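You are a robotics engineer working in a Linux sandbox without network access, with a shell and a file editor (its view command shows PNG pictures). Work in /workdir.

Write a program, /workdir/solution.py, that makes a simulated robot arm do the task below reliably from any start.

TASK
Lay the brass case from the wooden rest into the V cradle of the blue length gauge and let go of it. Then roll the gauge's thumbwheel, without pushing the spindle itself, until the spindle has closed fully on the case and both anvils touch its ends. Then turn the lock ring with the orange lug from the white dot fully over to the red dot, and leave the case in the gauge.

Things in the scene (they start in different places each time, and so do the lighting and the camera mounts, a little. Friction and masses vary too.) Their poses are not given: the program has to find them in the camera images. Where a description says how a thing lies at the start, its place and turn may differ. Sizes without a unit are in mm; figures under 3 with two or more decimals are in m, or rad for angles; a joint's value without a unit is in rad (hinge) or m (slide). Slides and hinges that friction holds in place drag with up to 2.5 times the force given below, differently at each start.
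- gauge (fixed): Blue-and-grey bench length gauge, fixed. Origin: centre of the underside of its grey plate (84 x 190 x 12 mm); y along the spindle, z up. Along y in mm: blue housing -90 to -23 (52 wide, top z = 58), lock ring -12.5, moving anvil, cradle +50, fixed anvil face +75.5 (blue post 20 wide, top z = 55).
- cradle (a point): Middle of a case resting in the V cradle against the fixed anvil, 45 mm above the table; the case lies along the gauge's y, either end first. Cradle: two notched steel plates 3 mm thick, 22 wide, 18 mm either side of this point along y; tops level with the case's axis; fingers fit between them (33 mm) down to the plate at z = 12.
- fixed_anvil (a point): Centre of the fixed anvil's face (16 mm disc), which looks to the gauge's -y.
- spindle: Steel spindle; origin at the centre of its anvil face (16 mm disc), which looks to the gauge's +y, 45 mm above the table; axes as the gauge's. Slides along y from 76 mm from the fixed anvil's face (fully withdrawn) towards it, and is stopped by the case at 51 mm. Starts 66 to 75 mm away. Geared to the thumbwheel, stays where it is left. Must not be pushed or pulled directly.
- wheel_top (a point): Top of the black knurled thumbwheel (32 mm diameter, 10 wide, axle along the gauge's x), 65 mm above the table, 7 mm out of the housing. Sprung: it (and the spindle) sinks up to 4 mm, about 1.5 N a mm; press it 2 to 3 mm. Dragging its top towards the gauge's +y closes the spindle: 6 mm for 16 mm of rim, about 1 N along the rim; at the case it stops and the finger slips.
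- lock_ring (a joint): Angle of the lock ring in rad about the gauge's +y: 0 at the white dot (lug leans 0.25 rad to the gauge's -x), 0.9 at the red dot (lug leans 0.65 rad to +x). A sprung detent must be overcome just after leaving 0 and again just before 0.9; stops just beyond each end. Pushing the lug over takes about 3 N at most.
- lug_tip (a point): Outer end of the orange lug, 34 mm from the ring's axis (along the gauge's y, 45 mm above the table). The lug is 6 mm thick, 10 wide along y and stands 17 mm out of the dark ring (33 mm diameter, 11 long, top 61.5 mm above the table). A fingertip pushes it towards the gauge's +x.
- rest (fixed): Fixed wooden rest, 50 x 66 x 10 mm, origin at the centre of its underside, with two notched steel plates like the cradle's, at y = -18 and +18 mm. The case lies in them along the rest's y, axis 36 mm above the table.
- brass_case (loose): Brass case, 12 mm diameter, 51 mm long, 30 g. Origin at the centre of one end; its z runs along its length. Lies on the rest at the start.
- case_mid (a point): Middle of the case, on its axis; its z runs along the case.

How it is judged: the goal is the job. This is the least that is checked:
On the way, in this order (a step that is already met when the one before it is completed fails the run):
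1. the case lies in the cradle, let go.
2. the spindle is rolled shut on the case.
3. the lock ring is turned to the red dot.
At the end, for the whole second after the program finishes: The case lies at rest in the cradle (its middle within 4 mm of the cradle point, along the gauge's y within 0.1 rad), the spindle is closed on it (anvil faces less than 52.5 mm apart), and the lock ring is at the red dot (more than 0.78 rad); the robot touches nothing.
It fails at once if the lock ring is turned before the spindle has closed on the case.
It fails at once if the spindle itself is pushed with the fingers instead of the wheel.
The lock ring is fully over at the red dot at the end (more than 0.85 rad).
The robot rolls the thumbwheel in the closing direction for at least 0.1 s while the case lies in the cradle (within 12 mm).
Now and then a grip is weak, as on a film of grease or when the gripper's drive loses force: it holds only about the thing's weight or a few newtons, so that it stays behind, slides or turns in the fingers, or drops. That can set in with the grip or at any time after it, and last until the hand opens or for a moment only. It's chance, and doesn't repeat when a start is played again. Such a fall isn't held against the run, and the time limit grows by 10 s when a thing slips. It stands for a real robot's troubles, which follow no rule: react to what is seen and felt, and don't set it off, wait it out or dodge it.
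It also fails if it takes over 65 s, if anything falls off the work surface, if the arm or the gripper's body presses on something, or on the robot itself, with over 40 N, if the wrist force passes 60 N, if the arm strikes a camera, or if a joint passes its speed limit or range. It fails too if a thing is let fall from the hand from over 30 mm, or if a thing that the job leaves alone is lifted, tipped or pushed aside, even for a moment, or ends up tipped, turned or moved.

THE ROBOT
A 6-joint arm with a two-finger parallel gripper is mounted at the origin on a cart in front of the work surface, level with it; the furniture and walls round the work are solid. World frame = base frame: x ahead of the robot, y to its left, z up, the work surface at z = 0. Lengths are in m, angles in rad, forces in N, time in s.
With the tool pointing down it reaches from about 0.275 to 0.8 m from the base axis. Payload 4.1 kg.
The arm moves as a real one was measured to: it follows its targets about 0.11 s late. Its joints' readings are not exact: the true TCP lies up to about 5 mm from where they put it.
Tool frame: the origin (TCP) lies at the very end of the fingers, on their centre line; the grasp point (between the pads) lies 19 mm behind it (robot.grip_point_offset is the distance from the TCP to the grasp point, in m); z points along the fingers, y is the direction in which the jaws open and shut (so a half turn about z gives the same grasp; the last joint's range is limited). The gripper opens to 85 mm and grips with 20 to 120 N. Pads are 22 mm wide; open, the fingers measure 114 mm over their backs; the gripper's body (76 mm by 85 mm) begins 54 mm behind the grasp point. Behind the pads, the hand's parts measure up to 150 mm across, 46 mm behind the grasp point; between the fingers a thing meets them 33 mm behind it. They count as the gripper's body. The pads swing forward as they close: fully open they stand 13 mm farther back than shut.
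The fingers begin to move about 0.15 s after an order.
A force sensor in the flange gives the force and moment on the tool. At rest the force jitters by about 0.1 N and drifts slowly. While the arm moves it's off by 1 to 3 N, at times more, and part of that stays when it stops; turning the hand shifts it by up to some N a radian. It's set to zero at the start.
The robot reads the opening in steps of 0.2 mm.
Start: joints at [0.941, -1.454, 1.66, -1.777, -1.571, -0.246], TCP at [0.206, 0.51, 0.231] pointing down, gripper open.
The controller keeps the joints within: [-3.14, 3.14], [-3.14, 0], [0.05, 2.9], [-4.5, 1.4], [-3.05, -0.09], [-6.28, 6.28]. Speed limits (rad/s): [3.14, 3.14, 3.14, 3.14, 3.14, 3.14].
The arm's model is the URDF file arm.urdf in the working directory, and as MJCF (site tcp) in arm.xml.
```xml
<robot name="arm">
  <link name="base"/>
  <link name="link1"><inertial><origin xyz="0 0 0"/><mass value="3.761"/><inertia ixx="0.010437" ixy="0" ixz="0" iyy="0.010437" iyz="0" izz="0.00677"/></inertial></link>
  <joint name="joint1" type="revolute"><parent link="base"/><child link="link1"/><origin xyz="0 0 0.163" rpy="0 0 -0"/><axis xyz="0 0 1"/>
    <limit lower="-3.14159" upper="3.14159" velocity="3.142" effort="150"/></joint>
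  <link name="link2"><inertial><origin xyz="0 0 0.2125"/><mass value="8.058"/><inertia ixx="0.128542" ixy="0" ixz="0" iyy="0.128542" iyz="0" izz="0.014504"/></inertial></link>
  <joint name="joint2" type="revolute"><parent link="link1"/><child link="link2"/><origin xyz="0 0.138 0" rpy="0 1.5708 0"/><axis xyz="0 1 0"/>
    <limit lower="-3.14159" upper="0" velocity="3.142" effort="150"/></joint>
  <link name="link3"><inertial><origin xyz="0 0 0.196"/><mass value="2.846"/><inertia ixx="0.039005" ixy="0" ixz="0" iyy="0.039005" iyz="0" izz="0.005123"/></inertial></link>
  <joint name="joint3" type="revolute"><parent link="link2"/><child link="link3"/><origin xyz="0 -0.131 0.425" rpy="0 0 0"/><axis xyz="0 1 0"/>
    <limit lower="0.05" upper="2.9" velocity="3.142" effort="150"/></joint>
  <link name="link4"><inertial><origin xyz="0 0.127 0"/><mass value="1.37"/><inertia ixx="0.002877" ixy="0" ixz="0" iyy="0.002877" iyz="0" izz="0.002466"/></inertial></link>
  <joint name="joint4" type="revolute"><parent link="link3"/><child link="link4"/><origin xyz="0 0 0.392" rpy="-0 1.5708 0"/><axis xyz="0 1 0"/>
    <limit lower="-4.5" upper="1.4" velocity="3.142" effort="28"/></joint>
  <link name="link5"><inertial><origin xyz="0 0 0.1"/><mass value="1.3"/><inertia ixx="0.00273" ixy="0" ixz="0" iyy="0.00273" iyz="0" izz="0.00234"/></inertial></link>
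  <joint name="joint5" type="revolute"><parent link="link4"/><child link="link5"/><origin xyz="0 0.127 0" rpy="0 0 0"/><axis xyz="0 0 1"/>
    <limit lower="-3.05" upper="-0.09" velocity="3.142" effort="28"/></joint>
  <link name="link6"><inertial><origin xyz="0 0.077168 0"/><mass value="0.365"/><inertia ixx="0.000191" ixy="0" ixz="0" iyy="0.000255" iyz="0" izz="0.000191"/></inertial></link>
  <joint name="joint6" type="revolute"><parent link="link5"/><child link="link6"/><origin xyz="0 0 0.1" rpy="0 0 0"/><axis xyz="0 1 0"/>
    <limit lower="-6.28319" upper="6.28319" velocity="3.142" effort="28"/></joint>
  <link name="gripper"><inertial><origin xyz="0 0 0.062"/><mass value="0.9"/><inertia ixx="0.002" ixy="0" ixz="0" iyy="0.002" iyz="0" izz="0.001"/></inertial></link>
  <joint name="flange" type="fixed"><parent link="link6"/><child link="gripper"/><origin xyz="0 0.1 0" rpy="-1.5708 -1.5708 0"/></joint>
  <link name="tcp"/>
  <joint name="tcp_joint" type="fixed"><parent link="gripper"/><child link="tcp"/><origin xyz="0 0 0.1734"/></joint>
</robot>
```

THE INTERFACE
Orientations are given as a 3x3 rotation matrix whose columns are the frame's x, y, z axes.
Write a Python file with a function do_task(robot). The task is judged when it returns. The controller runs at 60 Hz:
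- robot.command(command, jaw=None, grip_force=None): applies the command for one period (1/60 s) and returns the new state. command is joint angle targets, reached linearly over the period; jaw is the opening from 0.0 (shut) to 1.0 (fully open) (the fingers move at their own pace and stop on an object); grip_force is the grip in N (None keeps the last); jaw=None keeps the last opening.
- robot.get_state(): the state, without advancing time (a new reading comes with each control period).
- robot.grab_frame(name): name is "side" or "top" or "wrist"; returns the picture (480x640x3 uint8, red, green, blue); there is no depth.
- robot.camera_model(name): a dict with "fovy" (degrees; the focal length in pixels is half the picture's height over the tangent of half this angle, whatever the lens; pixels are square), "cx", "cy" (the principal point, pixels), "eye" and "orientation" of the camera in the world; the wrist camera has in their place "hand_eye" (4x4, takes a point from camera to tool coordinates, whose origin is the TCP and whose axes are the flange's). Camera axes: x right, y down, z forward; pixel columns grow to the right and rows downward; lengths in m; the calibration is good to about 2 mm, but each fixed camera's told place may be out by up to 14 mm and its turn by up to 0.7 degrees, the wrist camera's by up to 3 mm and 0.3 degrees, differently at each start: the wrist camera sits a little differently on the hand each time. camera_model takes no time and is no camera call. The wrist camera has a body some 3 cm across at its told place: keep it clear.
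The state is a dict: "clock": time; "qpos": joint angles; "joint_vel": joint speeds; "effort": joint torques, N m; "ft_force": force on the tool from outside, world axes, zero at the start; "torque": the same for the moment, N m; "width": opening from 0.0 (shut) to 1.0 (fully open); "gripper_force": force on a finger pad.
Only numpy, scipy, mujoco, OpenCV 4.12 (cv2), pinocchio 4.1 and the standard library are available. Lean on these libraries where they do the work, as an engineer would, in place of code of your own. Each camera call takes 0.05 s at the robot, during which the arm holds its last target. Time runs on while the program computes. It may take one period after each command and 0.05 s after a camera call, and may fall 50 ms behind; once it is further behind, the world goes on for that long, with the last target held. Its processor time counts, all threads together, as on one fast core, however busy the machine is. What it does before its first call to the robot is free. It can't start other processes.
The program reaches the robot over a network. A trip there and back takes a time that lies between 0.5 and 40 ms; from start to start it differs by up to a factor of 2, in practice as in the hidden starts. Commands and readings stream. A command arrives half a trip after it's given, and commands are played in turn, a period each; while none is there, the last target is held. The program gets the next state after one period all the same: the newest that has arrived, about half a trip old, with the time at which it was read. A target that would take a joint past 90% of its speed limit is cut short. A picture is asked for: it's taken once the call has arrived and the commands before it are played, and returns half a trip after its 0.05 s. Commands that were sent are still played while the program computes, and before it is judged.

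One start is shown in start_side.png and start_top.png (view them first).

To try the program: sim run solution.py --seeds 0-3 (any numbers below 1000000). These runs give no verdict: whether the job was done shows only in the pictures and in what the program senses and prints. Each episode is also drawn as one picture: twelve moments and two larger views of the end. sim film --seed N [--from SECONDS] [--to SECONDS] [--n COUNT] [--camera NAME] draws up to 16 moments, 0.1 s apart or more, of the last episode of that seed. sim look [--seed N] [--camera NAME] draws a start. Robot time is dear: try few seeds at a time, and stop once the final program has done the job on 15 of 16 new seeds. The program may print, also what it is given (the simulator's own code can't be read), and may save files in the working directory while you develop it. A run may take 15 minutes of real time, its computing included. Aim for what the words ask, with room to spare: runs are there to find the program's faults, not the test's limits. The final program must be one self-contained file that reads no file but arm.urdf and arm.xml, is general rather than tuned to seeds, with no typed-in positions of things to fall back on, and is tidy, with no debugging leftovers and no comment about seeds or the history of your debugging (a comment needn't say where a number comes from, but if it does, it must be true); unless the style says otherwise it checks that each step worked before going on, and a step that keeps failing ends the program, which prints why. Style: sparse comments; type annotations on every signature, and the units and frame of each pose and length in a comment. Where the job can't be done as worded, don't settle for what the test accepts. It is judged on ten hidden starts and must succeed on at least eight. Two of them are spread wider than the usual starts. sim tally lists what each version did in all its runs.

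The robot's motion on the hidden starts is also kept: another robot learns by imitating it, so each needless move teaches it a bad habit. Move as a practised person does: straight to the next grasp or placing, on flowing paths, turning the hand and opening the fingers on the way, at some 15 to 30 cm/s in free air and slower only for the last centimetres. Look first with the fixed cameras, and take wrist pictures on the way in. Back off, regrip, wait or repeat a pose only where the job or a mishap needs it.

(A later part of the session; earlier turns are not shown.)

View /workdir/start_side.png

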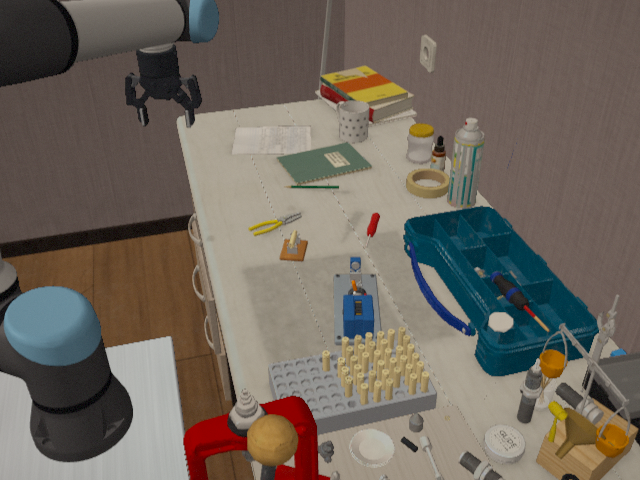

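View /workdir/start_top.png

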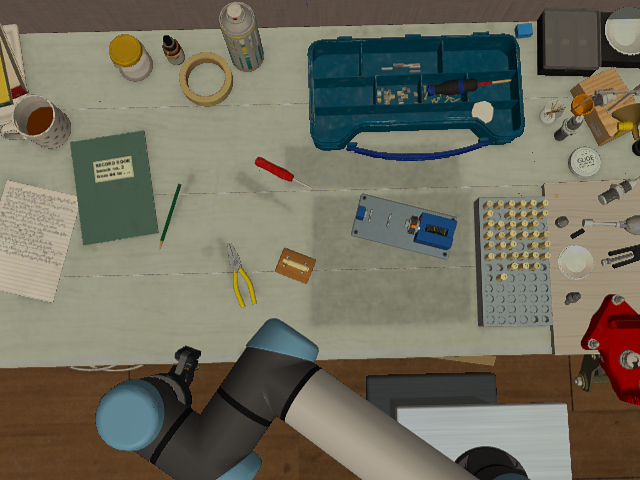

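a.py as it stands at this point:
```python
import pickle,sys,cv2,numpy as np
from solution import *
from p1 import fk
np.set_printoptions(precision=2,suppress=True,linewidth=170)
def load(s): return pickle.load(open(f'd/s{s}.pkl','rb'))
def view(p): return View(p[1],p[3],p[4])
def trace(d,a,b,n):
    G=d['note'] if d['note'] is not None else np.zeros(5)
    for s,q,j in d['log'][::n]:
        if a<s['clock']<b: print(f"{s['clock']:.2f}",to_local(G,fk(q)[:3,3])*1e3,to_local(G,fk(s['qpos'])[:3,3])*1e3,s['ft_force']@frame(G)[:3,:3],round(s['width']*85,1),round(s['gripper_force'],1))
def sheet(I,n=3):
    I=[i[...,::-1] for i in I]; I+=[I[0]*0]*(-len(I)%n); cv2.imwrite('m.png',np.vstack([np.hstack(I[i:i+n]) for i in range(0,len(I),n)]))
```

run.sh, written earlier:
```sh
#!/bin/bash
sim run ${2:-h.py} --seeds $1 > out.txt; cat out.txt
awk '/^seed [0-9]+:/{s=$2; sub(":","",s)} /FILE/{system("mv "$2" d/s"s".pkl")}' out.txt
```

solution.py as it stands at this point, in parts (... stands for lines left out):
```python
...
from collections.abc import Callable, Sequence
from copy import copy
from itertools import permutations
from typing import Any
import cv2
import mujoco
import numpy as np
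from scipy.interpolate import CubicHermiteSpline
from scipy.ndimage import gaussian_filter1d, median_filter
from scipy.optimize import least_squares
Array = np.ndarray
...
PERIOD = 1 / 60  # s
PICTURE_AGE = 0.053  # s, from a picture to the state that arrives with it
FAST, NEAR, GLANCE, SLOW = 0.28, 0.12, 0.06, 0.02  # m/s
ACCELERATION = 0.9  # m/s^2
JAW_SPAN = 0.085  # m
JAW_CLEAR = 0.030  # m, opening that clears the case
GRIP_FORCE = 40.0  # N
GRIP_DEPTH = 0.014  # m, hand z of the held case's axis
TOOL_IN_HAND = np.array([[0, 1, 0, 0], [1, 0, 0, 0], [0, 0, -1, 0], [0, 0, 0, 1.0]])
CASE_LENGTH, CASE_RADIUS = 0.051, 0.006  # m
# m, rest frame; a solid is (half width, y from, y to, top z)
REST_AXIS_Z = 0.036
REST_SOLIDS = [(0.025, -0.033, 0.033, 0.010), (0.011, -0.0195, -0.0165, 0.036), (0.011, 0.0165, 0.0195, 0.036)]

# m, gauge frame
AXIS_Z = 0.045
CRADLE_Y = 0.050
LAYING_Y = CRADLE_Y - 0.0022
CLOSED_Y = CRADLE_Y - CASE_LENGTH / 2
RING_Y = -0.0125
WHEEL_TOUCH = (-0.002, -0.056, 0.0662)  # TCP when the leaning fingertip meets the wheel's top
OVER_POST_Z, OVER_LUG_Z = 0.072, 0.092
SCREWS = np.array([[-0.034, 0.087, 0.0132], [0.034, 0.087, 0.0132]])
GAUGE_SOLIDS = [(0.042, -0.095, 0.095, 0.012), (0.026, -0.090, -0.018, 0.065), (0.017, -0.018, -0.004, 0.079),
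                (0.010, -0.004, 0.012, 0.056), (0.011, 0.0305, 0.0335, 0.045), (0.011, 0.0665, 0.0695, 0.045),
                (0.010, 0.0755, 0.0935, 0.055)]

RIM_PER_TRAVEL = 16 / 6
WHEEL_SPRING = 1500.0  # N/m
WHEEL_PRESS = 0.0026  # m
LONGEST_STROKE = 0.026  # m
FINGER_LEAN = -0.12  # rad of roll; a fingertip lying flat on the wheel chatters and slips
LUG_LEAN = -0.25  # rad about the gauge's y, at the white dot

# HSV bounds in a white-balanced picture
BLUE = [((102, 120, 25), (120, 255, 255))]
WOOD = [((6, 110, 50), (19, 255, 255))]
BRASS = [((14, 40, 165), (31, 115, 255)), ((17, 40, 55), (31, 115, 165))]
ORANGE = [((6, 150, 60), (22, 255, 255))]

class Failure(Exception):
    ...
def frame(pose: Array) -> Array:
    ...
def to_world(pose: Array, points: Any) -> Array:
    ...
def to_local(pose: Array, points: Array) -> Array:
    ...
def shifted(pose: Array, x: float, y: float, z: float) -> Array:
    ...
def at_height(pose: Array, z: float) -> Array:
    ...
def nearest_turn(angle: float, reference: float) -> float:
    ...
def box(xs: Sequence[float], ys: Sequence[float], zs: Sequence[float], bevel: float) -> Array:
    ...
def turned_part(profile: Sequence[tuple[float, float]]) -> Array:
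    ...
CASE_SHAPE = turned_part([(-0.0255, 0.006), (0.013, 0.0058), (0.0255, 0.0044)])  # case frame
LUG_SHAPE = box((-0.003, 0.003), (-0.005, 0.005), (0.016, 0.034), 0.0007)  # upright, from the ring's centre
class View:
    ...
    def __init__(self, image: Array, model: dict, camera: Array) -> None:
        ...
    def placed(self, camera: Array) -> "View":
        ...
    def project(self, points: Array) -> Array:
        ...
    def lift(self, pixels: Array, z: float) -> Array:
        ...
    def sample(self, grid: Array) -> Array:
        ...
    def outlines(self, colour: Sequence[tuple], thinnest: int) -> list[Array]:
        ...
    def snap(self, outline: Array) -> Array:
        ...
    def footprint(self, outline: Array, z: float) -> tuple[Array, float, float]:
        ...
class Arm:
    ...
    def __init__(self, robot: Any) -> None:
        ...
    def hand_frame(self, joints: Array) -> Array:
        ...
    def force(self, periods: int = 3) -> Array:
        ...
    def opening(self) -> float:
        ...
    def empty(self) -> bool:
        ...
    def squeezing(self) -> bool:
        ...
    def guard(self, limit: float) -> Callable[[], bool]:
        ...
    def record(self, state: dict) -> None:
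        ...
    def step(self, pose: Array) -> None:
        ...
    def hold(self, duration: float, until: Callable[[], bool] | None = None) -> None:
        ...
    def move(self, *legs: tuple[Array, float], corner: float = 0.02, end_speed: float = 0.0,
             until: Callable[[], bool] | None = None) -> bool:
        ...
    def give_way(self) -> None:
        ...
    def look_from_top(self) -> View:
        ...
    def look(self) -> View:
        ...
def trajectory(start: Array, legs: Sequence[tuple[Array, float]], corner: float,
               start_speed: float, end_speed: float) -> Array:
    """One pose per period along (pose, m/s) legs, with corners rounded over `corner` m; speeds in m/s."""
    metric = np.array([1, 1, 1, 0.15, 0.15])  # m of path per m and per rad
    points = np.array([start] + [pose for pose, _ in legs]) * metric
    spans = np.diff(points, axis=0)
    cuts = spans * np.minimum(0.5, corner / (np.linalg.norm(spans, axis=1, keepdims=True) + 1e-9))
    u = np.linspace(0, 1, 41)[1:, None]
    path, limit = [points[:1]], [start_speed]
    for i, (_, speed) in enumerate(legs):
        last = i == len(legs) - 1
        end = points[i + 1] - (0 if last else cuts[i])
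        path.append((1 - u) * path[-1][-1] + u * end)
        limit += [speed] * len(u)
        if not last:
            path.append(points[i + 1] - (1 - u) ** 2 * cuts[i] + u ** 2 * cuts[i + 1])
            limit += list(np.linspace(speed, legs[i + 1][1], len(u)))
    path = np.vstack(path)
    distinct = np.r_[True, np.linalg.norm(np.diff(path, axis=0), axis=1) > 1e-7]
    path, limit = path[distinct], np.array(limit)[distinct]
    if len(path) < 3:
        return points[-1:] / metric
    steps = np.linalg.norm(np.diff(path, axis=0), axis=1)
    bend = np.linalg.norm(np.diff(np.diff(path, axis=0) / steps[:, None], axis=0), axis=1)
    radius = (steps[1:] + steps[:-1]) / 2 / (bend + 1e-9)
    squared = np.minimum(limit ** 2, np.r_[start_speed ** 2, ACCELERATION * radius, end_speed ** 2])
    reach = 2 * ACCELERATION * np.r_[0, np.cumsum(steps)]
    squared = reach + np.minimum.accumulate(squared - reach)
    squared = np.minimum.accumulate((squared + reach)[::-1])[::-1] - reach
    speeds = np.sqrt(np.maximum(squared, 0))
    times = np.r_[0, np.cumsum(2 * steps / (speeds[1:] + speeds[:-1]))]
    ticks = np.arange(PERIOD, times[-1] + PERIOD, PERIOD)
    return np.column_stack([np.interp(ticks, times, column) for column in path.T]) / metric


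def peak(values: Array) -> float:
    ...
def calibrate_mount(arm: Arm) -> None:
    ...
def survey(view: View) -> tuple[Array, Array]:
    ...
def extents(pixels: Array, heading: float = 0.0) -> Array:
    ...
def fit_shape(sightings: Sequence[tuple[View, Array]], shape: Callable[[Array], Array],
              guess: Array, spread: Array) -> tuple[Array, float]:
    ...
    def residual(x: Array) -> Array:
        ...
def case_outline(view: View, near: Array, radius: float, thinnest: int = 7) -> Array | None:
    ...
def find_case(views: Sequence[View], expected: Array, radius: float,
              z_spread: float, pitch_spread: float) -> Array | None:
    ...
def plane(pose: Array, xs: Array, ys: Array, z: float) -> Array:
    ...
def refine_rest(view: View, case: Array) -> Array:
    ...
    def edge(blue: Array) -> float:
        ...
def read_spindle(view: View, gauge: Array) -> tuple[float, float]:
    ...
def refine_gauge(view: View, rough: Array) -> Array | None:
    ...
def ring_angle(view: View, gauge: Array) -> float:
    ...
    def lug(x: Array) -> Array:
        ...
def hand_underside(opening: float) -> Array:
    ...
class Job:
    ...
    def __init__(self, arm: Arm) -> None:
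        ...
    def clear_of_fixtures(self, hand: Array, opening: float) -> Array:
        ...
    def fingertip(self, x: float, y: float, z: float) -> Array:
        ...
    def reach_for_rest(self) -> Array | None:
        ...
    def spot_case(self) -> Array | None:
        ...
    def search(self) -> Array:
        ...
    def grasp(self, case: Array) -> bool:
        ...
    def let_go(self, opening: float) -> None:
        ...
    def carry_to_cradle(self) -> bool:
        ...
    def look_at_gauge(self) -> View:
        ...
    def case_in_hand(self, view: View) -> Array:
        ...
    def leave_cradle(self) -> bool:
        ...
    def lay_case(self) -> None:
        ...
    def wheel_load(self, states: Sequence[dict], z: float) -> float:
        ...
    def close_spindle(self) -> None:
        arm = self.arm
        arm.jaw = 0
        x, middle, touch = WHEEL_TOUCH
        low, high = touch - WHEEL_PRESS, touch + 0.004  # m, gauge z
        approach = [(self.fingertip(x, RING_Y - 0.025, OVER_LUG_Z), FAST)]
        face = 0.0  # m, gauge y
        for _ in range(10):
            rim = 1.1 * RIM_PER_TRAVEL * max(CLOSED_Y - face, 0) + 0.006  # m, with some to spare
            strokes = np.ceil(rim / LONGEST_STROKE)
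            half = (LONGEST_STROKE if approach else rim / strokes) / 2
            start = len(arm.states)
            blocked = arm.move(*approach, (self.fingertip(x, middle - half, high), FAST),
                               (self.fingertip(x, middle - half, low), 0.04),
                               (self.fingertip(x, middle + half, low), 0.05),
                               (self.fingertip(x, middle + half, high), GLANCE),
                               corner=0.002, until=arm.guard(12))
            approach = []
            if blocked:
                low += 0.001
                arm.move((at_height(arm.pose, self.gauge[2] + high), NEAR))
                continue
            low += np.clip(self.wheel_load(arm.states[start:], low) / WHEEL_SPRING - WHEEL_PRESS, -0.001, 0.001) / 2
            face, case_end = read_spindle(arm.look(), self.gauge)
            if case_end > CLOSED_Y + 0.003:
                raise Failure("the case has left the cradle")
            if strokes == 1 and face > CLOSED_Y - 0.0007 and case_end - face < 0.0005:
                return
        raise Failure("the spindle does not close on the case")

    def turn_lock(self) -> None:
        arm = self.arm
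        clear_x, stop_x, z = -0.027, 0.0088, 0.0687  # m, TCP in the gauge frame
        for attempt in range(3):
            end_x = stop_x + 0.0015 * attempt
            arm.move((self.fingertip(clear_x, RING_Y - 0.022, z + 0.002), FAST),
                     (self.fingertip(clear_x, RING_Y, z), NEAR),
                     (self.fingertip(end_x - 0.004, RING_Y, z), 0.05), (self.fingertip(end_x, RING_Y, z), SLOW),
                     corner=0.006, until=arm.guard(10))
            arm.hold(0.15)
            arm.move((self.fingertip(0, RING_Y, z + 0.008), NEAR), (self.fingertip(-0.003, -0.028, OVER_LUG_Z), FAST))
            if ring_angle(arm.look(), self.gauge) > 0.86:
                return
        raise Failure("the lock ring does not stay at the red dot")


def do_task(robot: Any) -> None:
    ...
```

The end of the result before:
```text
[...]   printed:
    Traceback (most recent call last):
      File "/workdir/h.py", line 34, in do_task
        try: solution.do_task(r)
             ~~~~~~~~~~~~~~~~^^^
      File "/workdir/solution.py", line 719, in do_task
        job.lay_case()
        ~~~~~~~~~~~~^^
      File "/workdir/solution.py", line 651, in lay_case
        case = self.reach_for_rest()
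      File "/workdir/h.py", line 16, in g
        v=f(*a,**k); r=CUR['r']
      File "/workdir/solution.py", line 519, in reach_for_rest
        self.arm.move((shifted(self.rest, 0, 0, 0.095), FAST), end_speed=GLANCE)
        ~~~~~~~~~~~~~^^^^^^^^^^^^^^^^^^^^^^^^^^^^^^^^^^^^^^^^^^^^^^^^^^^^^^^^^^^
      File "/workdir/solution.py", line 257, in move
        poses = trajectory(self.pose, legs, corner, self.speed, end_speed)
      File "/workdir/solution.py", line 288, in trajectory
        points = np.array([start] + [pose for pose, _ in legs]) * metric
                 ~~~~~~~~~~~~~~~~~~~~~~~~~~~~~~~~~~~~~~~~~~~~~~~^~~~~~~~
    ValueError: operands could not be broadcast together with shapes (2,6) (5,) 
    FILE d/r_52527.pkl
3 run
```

```bash
cd /workdir; sed -i 's/\[1, 1, 1, 0.15, 0.15\]/[1, 1, 1, 0.15, 0.15, 0.15]/' solution.py; ./run.sh 1-3
```

```text
seed 1: ran (12.3 s)
  peaks (forces smoothed over 0.04 s; joint_speed as a share of its limit): {'wrist_N': 4.54, 'joint_speed': 0.38}
  printed:
    1.56 reach_for_rest (array([ 0.3, -4.3, 36. ]), array([432.9, 350.3,   0.2, -91.5]), array([462.3, 155.9,   0.2, 268.9]))
    3.71 case_in_hand [ 0.1  1.1 14.  12.2  0.   0. ]
    5.28 leave_cradle (np.True_, array([462.8, 152.4,   0.2, 265.9]), array([ 0. , 48.2, 45. ]))
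    6.79 wheel_load (3.8, 63.6)
    6.88 read_spindle [13.3 23.1]
    7.86 wheel_load (4.0, np.float64(63.6))
    7.95 read_spindle [19.5 23.2]
    8.93 wheel_load (3.5, np.float64(63.6))
    9.02 read_spindle [24.1 24.1]
    10.98 ring_angle 938.2
    FILE d/r_8852.pkl
seed 2: ran (12.5 s)
  peaks (forces smoothed over 0.04 s; joint_speed as a share of its limit): {'wrist_N': 4.61, 'joint_speed': 0.22}
  printed:
    1.68 reach_for_rest (array([-0. ,  0.5, 36. ]), array([ 472.4,  374.1,   -0.6, -363.1]), array([ 461. ,  119. ,   -0.6, -250. ]))
    3.98 case_in_hand [ 0.2 -0.  14.   2.5  0.   0. ]
    5.52 leave_cradle (np.True_, array([ 461.4,  119.2,    0.7, -251.7]), array([-0.1, 48.3, 45. ]))
    7.03 wheel_load (2.9, 63.6)
    7.12 read_spindle [14.5 23.6]
    8.07 wheel_load (3.2, np.float64(63.3))
    8.15 read_spindle [19.8 23.6]
    9.13 wheel_load (3.7, np.float64(63.0))
    9.22 read_spindle [24.7 24.7]
    11.18 ring_angle 927.2
    FILE d/r_91176.pkl
seed 3: ran (12.12 s)
  peaks (forces smoothed over 0.04 s; joint_speed as a share of its limit): {'wrist_N': 5.02, 'joint_speed': 0.32}
  printed:
    1.47 reach_for_rest (array([ 0.2, -3.2, 36. ]), array([ 419.8,  412.6,    0.4, -278.4]), array([438.3, 171.3,   0.4,  52.6]))
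    3.69 case_in_hand [ 0.2  0.4 14.   6.6  0.   0. ]
    5.22 leave_cradle (np.True_, array([437.5, 171.2,   0. ,  45.1]), array([ 0. , 48.2, 45. ]))
    6.73 wheel_load (3.8, 63.6)
    6.81 read_spindle [14.2 23.2]
    7.76 wheel_load (3.9, np.float64(63.6))
    7.83 read_spindle [19.8 23.2]
    8.78 wheel_load (3.7, np.float64(63.6))
    8.86 read_spindle [24.1 24.1]
    10.82 ring_angle 941.5
    FILE d/r_52527.pkl
seed 1 drawn, picture: /workdir/pics/film_21_1.png
seed 2 drawn, picture: /workdir/pics/film_21_2.png
seed 3 drawn, picture: /workdir/pics/film_21_3.png
3 run
```

```bash
cd /workdir; python -c "
from a import *
D=[load(i) for i in (1,2,3)];trace(D[0],3.7,4.8,3);print();trace(D[0],8,11,4)
sheet([cv2.resize(p[1][:330,200:460],None,fx=2,fy=2,interpolation=2) for d in D for p in d['pics'][-3:]])"
```

View /workdir/m.png

View /workdir/pics/film_21_1.png

```text
3.74 [ 0.2  66.13 71.3 ] [ 0.74 71.11 72.  ] [ 3.44  1.88 -0.39] 10.4 40.3
3.79 [ 0.19 60.72 69.77] [ 0.48 69.42 71.99] [ 3.29  3.49 -0.47] 10.4 40.3
3.84 [ 0.17 54.28 67.61] [ 0.36 67.41 71.61] [ 2.83  4.05 -0.22] 10.4 40.3
3.89 [ 0.16 49.94 64.25] [ 0.26 63.66 70.57] [2.64 3.37 0.2 ] 10.4 40.3
3.94 [ 0.15 47.41 59.44] [ 0.31 58.64 68.94] [ 2.41  2.48 -1.1 ] 10.4 40.3
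3.99 [ 0.15 46.66 53.16] [ 0.36 53.87 66.33] [2.05 2.49 0.26] 10.4 40.3
4.04 [ 0.15 46.66 47.17] [ 0.39 50.29 62.45] [2.98 2.75 0.54] 10.4 40.3
4.09 [ 0.15 46.66 41.95] [ 0.38 48.19 57.39] [ 3.16  2.31 -0.38] 10.4 40.3
4.14 [ 0.15 46.66 38.02] [ 0.3  47.24 51.75] [3.46 2.78 0.26] 10.4 40.3
4.19 [ 0.15 46.66 35.33] [ 0.2  46.87 46.31] [ 2.44  2.06 -0.58] 10.4 40.3
4.24 [ 0.15 46.66 33.82] [ 0.08 46.75 41.62] [ 3.06  2.51 -0.86] 10.4 40.3
4.29 [ 0.15 46.66 32.82] [ 0.03 46.69 38.05] [ 3.09  2.82 -0.52] 10.4 40.3
4.34 [ 0.15 46.66 31.82] [ 0.05 46.66 35.63] [ 2.9   2.47 -0.48] 10.4 40.3
4.39 [ 0.15 46.66 31.36] [ 0.06 46.66 34.  ] [ 2.5   2.68 -0.1 ] 10.4 40.3
4.44 [ 0.15 46.66 31.36] [ 0.08 46.67 32.75] [ 2.72  2.28 -0.27] 10.4 40.3
4.49 [ 0.15 46.66 31.36] [ 0.05 46.68 31.92] [ 2.88  2.74 -0.48] 10.4 40.3
4.54 [ 0.15 46.66 31.36] [ 0.07 46.67 31.55] [ 2.71  2.44 -0.5 ] 10.4 40.3
4.59 [ 0.15 46.66 31.36] [ 0.09 46.67 31.4 ] [ 2.83  2.46 -0.57] 11.8 3.9
4.64 [ 0.15 46.66 31.61] [ 0.11 46.67 31.37] [2.79 2.37 0.23] 18.7 0.0
4.69 [ 0.15 46.66 33.36] [ 0.14 46.66 31.35] [2.65 2.35 0.02] 26.2 0.0
4.74 [ 0.15 46.66 37.48] [ 0.06 46.67 31.5 ] [ 3.24  2.13 -0.42] 29.8 0.0
4.79 [ 0.15 46.66 43.86] [-0.01 46.68 32.57] [ 2.66  2.55 -0.54] 30.0 0.0

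8.07 [ -2.   -52.41  70.2 ] [ -1.95 -46.54  70.1 ] [2.61 3.22 0.47] 0.0 0.0
8.13 [ -2.   -60.33  70.2 ] [ -1.98 -48.31  70.2 ] [2.81 3.6  0.54] 0.0 0.0
8.20 [ -2.   -65.16  70.09] [ -1.98 -53.12  70.21] [ 2.92  4.1  -0.04] 0.0 0.0
8.27 [ -2.   -66.33  67.92] [ -1.95 -59.29  70.2 ] [1.85 2.29 0.33] 0.0 0.0
8.33 [ -2.   -66.31  65.25] [ -1.89 -63.7   69.68] [2.31 1.72 1.13] 0.0 0.0
8.40 [ -2.   -64.5   63.62] [ -1.9  -65.58  67.87] [2.79 2.2  1.14] 0.0 0.0
8.47 [ -2.   -61.17  63.62] [ -1.93 -65.7   65.62] [2.44 1.64 1.86] -0.0 1.0
8.53 [ -2.   -57.84  63.62] [ -1.91 -64.22  64.37] [1.64 1.12 3.57] -0.0 1.4
8.60 [ -2.   -54.5   63.62] [ -1.86 -61.45  63.99] [1.34 2.   3.72] 0.0 1.7
8.67 [ -2.   -51.17  63.62] [ -1.85 -58.28  63.88] [0.8  1.61 4.46] 0.0 2.0
8.73 [ -2.   -47.84  63.62] [ -1.83 -54.99  63.89] [1.36 1.05 4.7 ] 0.0 2.5
8.80 [ -2.   -45.72  65.  ] [ -1.84 -51.67  63.87] [0.49 1.28 4.83] 0.0 2.6
8.87 [ -2.   -45.67  68.84] [ -1.87 -48.68  64.13] [1.51 0.05 3.46] -0.0 1.5
8.93 [ -2.   -45.67  70.2 ] [ -2.02 -46.66  65.72] [ 1.78  2.72 -0.22] 0.0 0.1
9.08 [ -3.83 -44.85  70.24] [ -1.93 -45.73  69.81] [2.6  2.25 0.39] 0.0 0.0
9.15 [ -9.3  -42.4   70.35] [ -2.34 -45.53  70.13] [3.39 2.06 0.7 ] 0.0 0.0
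9.22 [-17.97 -38.53  70.52] [ -4.68 -44.52  70.22] [3.81 2.02 1.  ] 0.0 0.0
9.28 [-24.35 -35.13  70.6 ] [-10.04 -42.12  70.33] [3.74 2.53 0.67] 0.0 0.0
9.35 [-26.9  -30.07  70.29] [-17.18 -38.85  70.46] [1.65 1.85 0.7 ] 0.0 0.0
9.42 [-27.   -22.44  69.6 ] [-22.77 -35.03  70.48] [1.61 2.35 0.3 ] 0.0 0.0
9.48 [-26.61 -15.82  69.  ] [-25.56 -29.73  70.23] [2.09 2.13 0.47] 0.0 0.0
9.55 [-23.64 -12.88  68.73] [-26.42 -22.99  69.72] [2.59 3.22 0.85] 0.0 0.0
9.62 [-19.97 -12.5   68.7 ] [-25.9  -17.27  69.11] [1.48 3.39 0.91] 0.0 0.0
9.68 [-16.63 -12.5   68.7 ] [-23.38 -14.13  68.9 ] [2.38 2.69 0.57] 0.0 0.0
9.75 [-13.3 -12.5  68.7] [-20.22 -13.08  68.81] [-0.65  0.9   5.58] -0.0 1.9
9.82 [ -9.97 -12.5   68.7 ] [-16.87 -12.73  68.87] [0.96 1.76 3.49] -0.0 1.0
9.88 [ -6.63 -12.5   68.7 ] [-13.56 -12.6   68.82] [1.52 2.14 1.5 ] -0.0 0.4
9.95 [ -3.3 -12.5  68.7] [-10.27 -12.53  68.74] [1.7  2.33 0.3 ] -0.0 0.1
10.02 [  0.01 -12.5   68.7 ] [ -7.01 -12.51  68.67] [ 1.71  2.91 -0.24] -0.0 0.2
10.08 [  2.89 -12.5   68.7 ] [ -3.8  -12.51  68.56] [ 1.22  2.07 -0.16] -0.0 0.7
10.15 [  5.16 -12.5   68.7 ] [ -0.6  -12.48  68.55] [1.16 2.36 0.71] -0.0 0.5
10.22 [  6.82 -12.5   68.7 ] [  2.31 -12.49  68.6 ] [2.09 1.94 0.34] -0.0 0.3
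10.28 [  8.15 -12.5   68.7 ] [  4.67 -12.49  68.64] [2.37 1.96 0.4 ] -0.0 0.2
10.35 [  8.8 -12.5  68.7] [  6.48 -12.5   68.7 ] [1.96 2.16 0.81] -0.0 0.1
10.42 [  8.8 -12.5  68.7] [  7.81 -12.51  68.65] [1.94 2.71 0.31] -0.0 0.2
10.48 [  8.8 -12.5  68.7] [  8.43 -12.49  68.64] [1.08 2.5  0.92] -0.0 0.5
10.55 [  7.32 -12.5   70.05] [  8.54 -12.51  68.59] [0.29 2.49 1.33] -0.0 1.1
10.62 [  3.34 -12.62  73.76] [  8.26 -12.55  68.83] [3.48 2.71 0.05] -0.0 0.0
10.68 [ -0.01 -15.61  79.23] [  6.53 -12.53  70.51] [2.36 2.18 0.2 ] 0.0 0.0
10.75 [ -1.84 -22.02  86.09] [  3.39 -13.25  73.93] [ 2.81  3.58 -0.51] 0.0 0.0
10.82 [ -2.69 -26.41  90.44] [  0.49 -16.45  79.27] [1.77 4.22 0.04] 0.0 0.0
10.88 [ -2.99 -27.97  91.97] [ -1.24 -21.41  85.13] [2.29 2.03 0.68] 0.0 0.0
```

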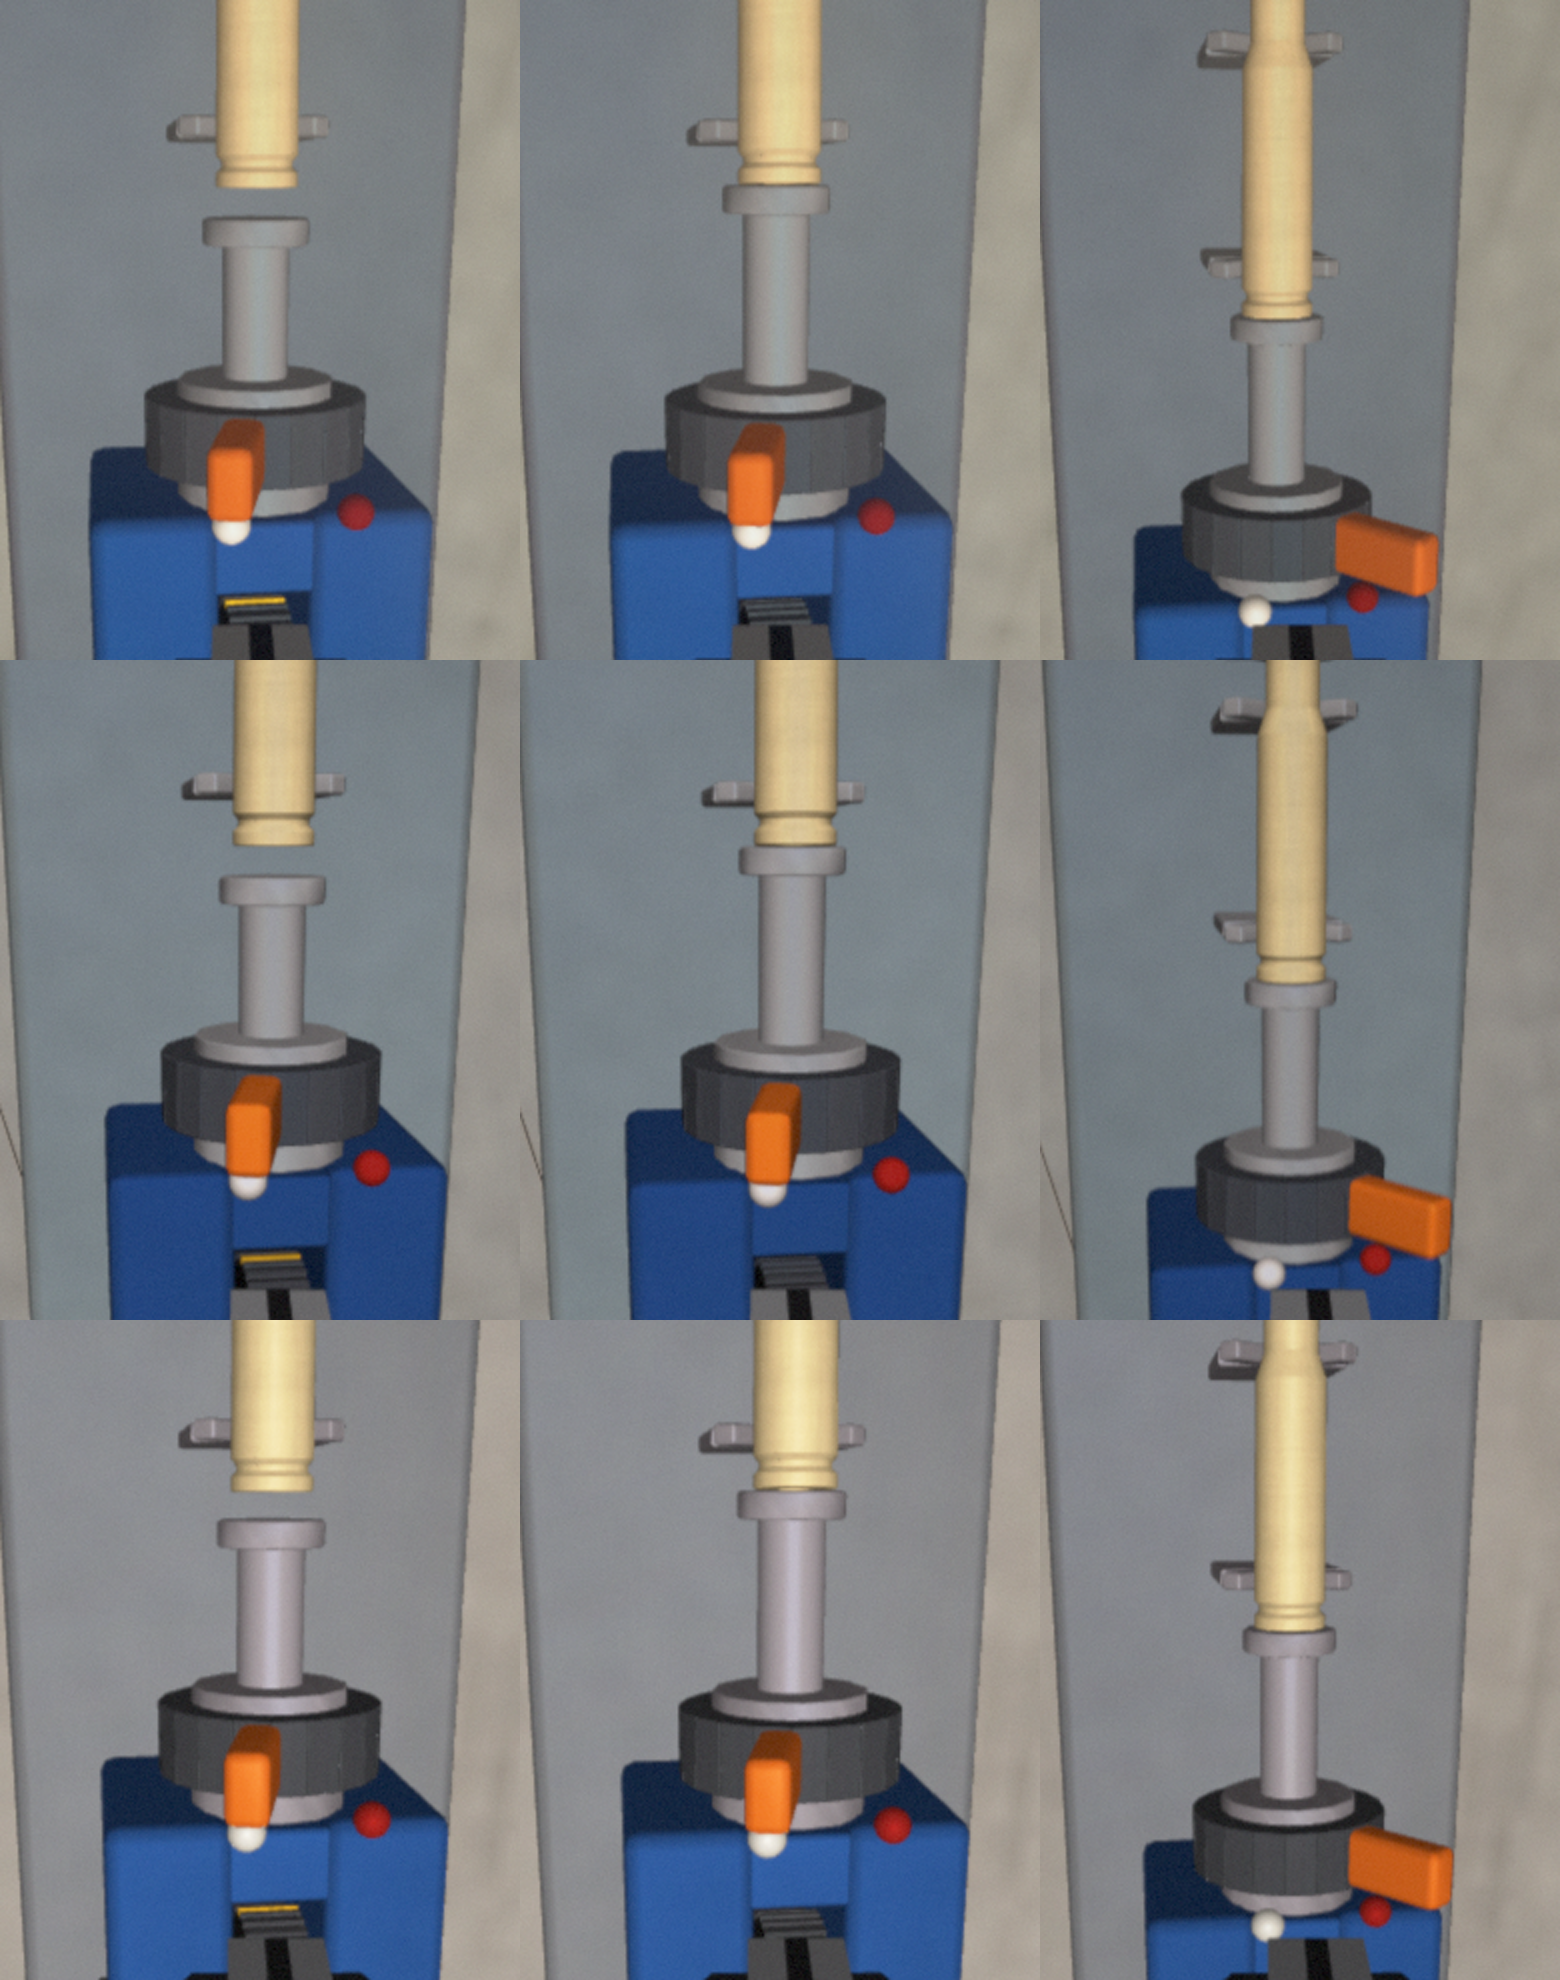

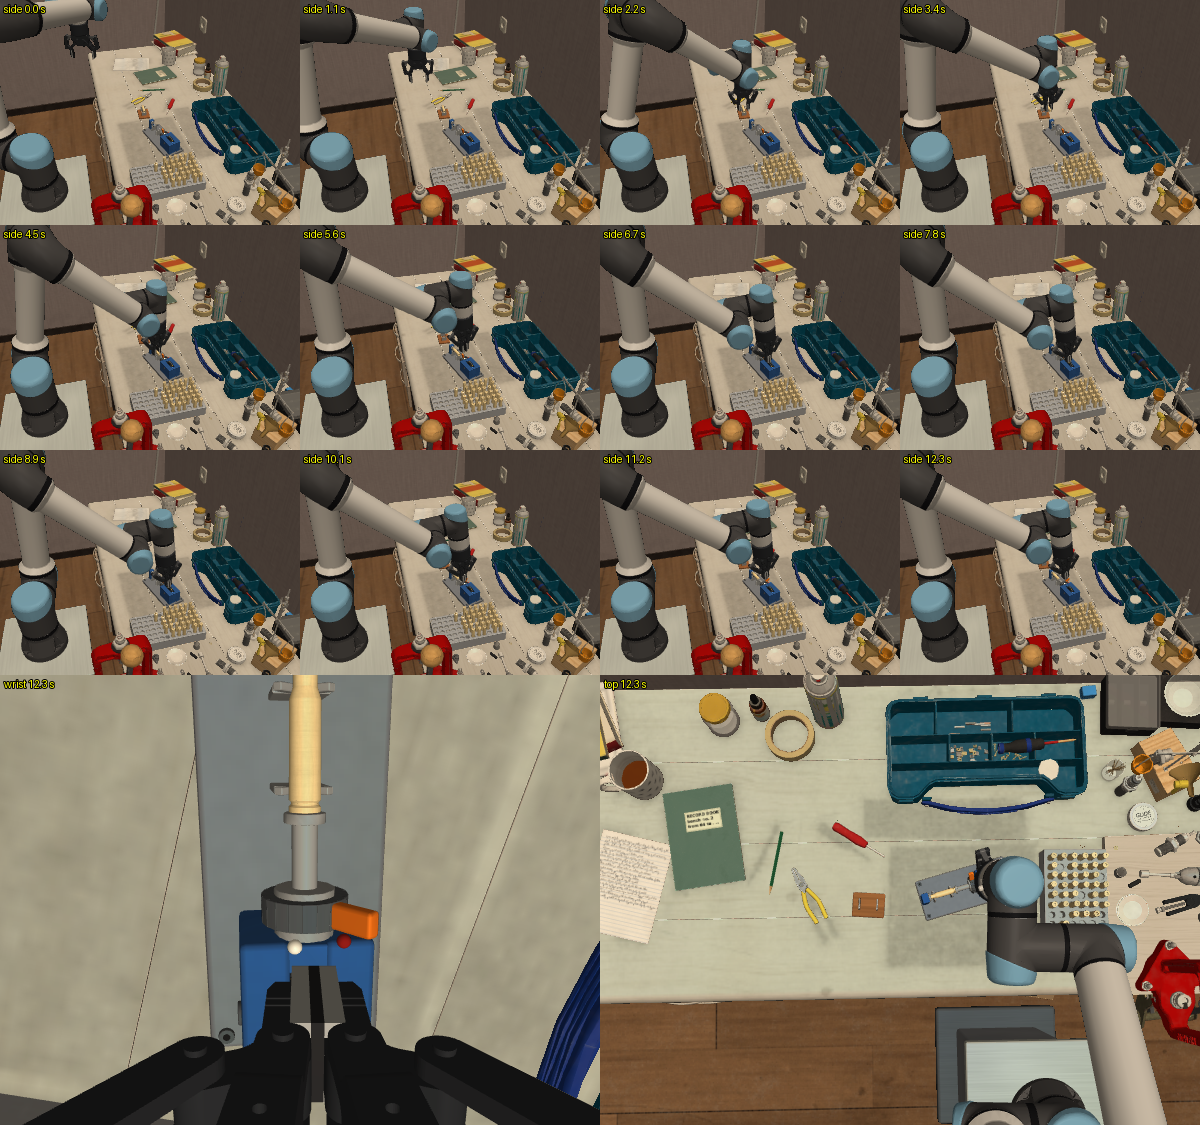

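```bash
cd /workdir; python - <<'E'
s=open('solution.py').read()
def rep(a,b,n=1):
    global s
    assert s.count(a)==n,(a,s.count(a))
    s=s.replace(a,b)
rep("1.1 * RIM_PER_TRAVEL * max(CLOSED_Y - face, 0) + 0.006","RIM_PER_TRAVEL * max(CLOSED_Y - face, 0) + 0.006")
rep("np.ceil(rim / LONGEST_STROKE)","np.ceil(rim / (LONGEST_STROKE - STROKE_LOSS))")
rep("else rim / strokes) / 2","else rim / strokes + STROKE_LOSS) / 2")
rep("(LONGEST_STROKE if approach else rim / strokes + STROKE_LOSS) / 2","min(rim + STROKE_LOSS, LONGEST_STROKE) / 2")
rep("            strokes = np.ceil(rim / (LONGEST_STROKE - STROKE_LOSS))\n","")
rep("rim = RIM_PER_TRAVEL * max(CLOSED_Y - face, 0) + 0.006  # m, with some to spare","needed = RIM_PER_TRAVEL * max(CLOSED_Y - face, 0) + STROKE_LOSS  # m of stroke")
rep("min(rim + STROKE_LOSS, LONGEST_STROKE)","min(needed + STROKE_SPARE, LONGEST_STROKE)")
rep("if strokes == 1 and face","if 2 * half > needed + STROKE_SPARE / 3 and face")
rep("LONGEST_STROKE = 0.026  # m\n","LONGEST_STROKE = 0.026  # m\nSTROKE_LOSS = 0.003  # m of a stroke spent touching down and lifting off\nSTROKE_SPARE = 0.006  # m that the last stroke slips on the stopped wheel\n")
rep("CRADLE_Y - 0.0022","CRADLE_Y - 0.0026")
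rep("z + 0.002), FAST)","z + 0.004), FAST)"); rep("(clear_x, RING_Y, z), NEAR)","(clear_x, RING_Y, z + 0.004), NEAR)")
open('solution.py','w').write(s)
open('h2.py','w').write(open('h.py').read()+'''
tl=J.turn_lock
def tl2(s):
    S=solution;a=s.arm;f=s.fingertip
    a.hold(.3); S.read_spindle(a.look(),s.gauge)
    a.move((f(-.002,-.066,.07),.2),(f(-.002,-.066,.0635),.04),(f(-.002,-.046,.0635),.05),(f(-.002,-.046,.07),.06),corner=.002); a.hold(.3); S.read_spindle(a.look(),s.gauge)
    tl(s)
    a.move((S.shifted(s.gauge,0,.003,.085),.2)); a.hold(.3); v=s.look_at_gauge(); S.read_spindle(v,s.gauge)
    a.move((S.shifted(s.gauge,-.02,.045,.10)+[0,0,0,-1.57,-.5,0],.2)); a.hold(.3); a.look()
J.turn_lock=tl2
''')
E
./run.sh 10-15 h2.py | grep -v -e drawn -e FILE; python -c "
from a import *
D=[load(i) for i in range(10,16)]
sheet([np.vstack([cv2.resize(np.rot90(d['pics'][-2][1][20:320,275:395],-1),None,fx=2,fy=2,interpolation=2),cv2.resize(d['pics'][-1][1][120:330,170:470],None,fx=2,fy=2,interpolation=2)]) for d in D])"
```

View /workdir/m.png

```text
seed 10: ran (18.51 s, 0.09 s of it while the program computed)
  peaks (forces smoothed over 0.04 s; joint_speed as a share of its limit): {'wrist_N': 21.86, 'joint_speed': 0.45}
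  printed:
    1.50 reach_for_rest (array([ 0.1,  1.5, 36. ]), array([415.1, 434.2,   0.5, 269.7]), array([ 459.3,  209.5,    0.5, -221.6]))
    3.78 case_in_hand [ 0.2  0.4 14.   6.6  0.   0. ]
    5.45 leave_cradle (np.True_, array([ 460.5,  209. ,    0.5, -213.6]), array([ 0., 47., 45.]))
    6.97 wheel_load (3.6, 63.6)
    7.06 read_spindle [15.4 21.6]
    8.19 wheel_load (3.4, np.float64(63.5))
    8.29 read_spindle [23.1 23.1]
    9.12 wheel_load (4.4, np.float64(63.3))
    9.22 read_spindle [24.2 24.2]
    9.61 read_spindle [24.2 24.2]
    10.93 read_spindle [24.2 24.2]
    12.44 ring_angle 468.8
    14.51 ring_angle 932.5
    15.32 read_spindle [23.7 23.7]
seed 11: ran (18.25 s)
  peaks (forces smoothed over 0.04 s; joint_speed as a share of its limit): {'wrist_N': 20.91, 'joint_speed': 0.46}
  printed:
    1.45 reach_for_rest (array([ 0.3,  0.9, 36. ]), array([ 439.1,  403. ,   -5.6, -303.3]), array([ 456.3,  150.3,   -5.6, -279.2]))
    3.79 case_in_hand [  0.2   0.9  19.9  -2.9 -63.1   0. ]
    5.43 leave_cradle (np.True_, array([ 454. ,  149.6,    1. , -287.1]), array([ 0. , 47.1, 45. ]))
    6.95 wheel_load (2.2, 63.6)
    7.03 read_spindle [16.3 23.4]
    8.18 wheel_load (3.3, np.float64(63.1))
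    8.25 read_spindle [24.9 24.9]
    9.00 wheel_load (4.0, np.float64(62.9))
    9.07 read_spindle [25.8 25.8]
    9.45 read_spindle [25.6 25.6]
    10.74 read_spindle [25.6 25.6]
    12.23 ring_angle 470.3
    14.28 ring_angle 895.5
    15.07 read_spindle [24.1 24.1]
seed 12: ran (18.08 s)
  peaks (forces smoothed over 0.04 s; joint_speed as a share of its limit): {'wrist_N': 24.42, 'joint_speed': 0.45}
  printed:
    1.31 reach_for_rest (array([ 0.2,  0.9, 36. ]), array([ 384.3,  447.4,    0.7, -320.1]), array([ 392. ,  261.5,    0.7, -200.6]))
    3.35 case_in_hand [ 0.2  0.9 14.   5.4  0.   0. ]
    4.88 leave_cradle (np.True_, array([ 393.3,  260.7,    0.2, -198.5]), array([-0.1, 49. , 45. ]))
    6.42 wheel_load (4.0, 63.6)
    6.50 read_spindle [11.4 23.9]
    7.63 wheel_load (3.1, np.float64(63.6))
    7.72 read_spindle [19.6 23.8]
    8.77 wheel_load (3.9, np.float64(63.4))
    8.85 read_spindle [24.3 24.3]
    9.22 read_spindle [24.2 24.2]
    10.57 read_spindle [24.3 24.3]
    12.06 ring_angle 462.9
    14.11 ring_angle 946.1
    14.91 read_spindle [23.7 23.7]
seed 13: ran (18.45 s)
  peaks (forces smoothed over 0.04 s; joint_speed as a share of its limit): {'wrist_N': 23.17, 'joint_speed': 0.46}
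  printed:
    1.45 reach_for_rest (array([-0. ,  2.2, 36. ]), array([ 401. ,  397.7,    0.5, -405.5]), array([ 474.4,  161. ,    0.5, -149.8]))
    3.74 case_in_hand [ 0.2  0.1 14.   6.9  0.   0. ]
    5.27 leave_cradle (np.True_, array([ 474.5,  162.6,    0.7, -148.7]), array([-0.2, 47.8, 45. ]))
    6.78 wheel_load (2.4, 63.6)
    6.86 read_spindle [10.9 22.6]
    8.01 wheel_load (3.7, np.float64(63.1))
    8.09 read_spindle [19.4 22.7]
    9.16 wheel_load (3.9, np.float64(63.1))
    9.24 read_spindle [24. 24.]
    9.62 read_spindle [23.9 23.9]
    10.96 read_spindle [24.1 24.1]
    12.43 ring_angle 462.8
    14.47 ring_angle 920.9
    15.28 read_spindle [23.7 23.7]
seed 14: ran (18.37 s)
  peaks (forces smoothed over 0.04 s; joint_speed as a share of its limit): {'wrist_N': 22.92, 'joint_speed': 0.47}
  printed:
    1.52 reach_for_rest (array([ 0.1,  0.3, 36. ]), array([432.6, 437.9,   0.7, 167.4]), array([460.9, 198.6,   0.7, 225.2]))
    3.77 case_in_hand [ 0.2 -0.6 14.   4.7  0.   0. ]
    5.34 leave_cradle (np.True_, array([458.6, 197.2,   0.6, 211.8]), array([-0.1, 46.9, 45. ]))
    6.86 wheel_load (3.3, 63.6)
    6.95 read_spindle [15.8 21.7]
    8.08 wheel_load (3.4, np.float64(63.4))
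    8.18 read_spindle [23.6 23.6]
    8.98 wheel_load (4.6, np.float64(63.2))
    9.07 read_spindle [24.2 24.2]
    9.47 read_spindle [24.2 24.2]
    10.80 read_spindle [24.1 24.1]
    12.31 ring_angle 462.0
    14.38 ring_angle 942.9
    15.18 read_spindle [23.7 23.7]
seed 15: ran (17.47 s)
  peaks (forces smoothed over 0.04 s; joint_speed as a share of its limit): {'wrist_N': 18.05, 'joint_speed': 0.44}
  printed:
    1.73 reach_for_rest (array([ 0.3,  2.6, 36. ]), array([ 517.3,  439.2,   -6.9, -145.8]), array([ 541.3,  248.8,   -6.9, -276.2]))
    3.88 case_in_hand [  0.1   3.3  23.3  -2.5 -43.7   0. ]
    5.33 leave_cradle (np.True_, array([ 536.6,  251.6,    1.9, -278.3]), array([ 0.2, 43.6, 45. ]))
    6.84 wheel_load (2.2, 63.6)
    6.92 read_spindle [17.3 20.9]
    8.07 wheel_load (2.7, np.float64(63.1))
    8.16 read_spindle [25.3 25.3]
    8.54 read_spindle [25.2 25.2]
    9.91 read_spindle [26.9 26.9]
    11.43 ring_angle 473.4
    13.47 ring_angle 910.5
    14.28 read_spindle [23.7 23.7]
6 run
```

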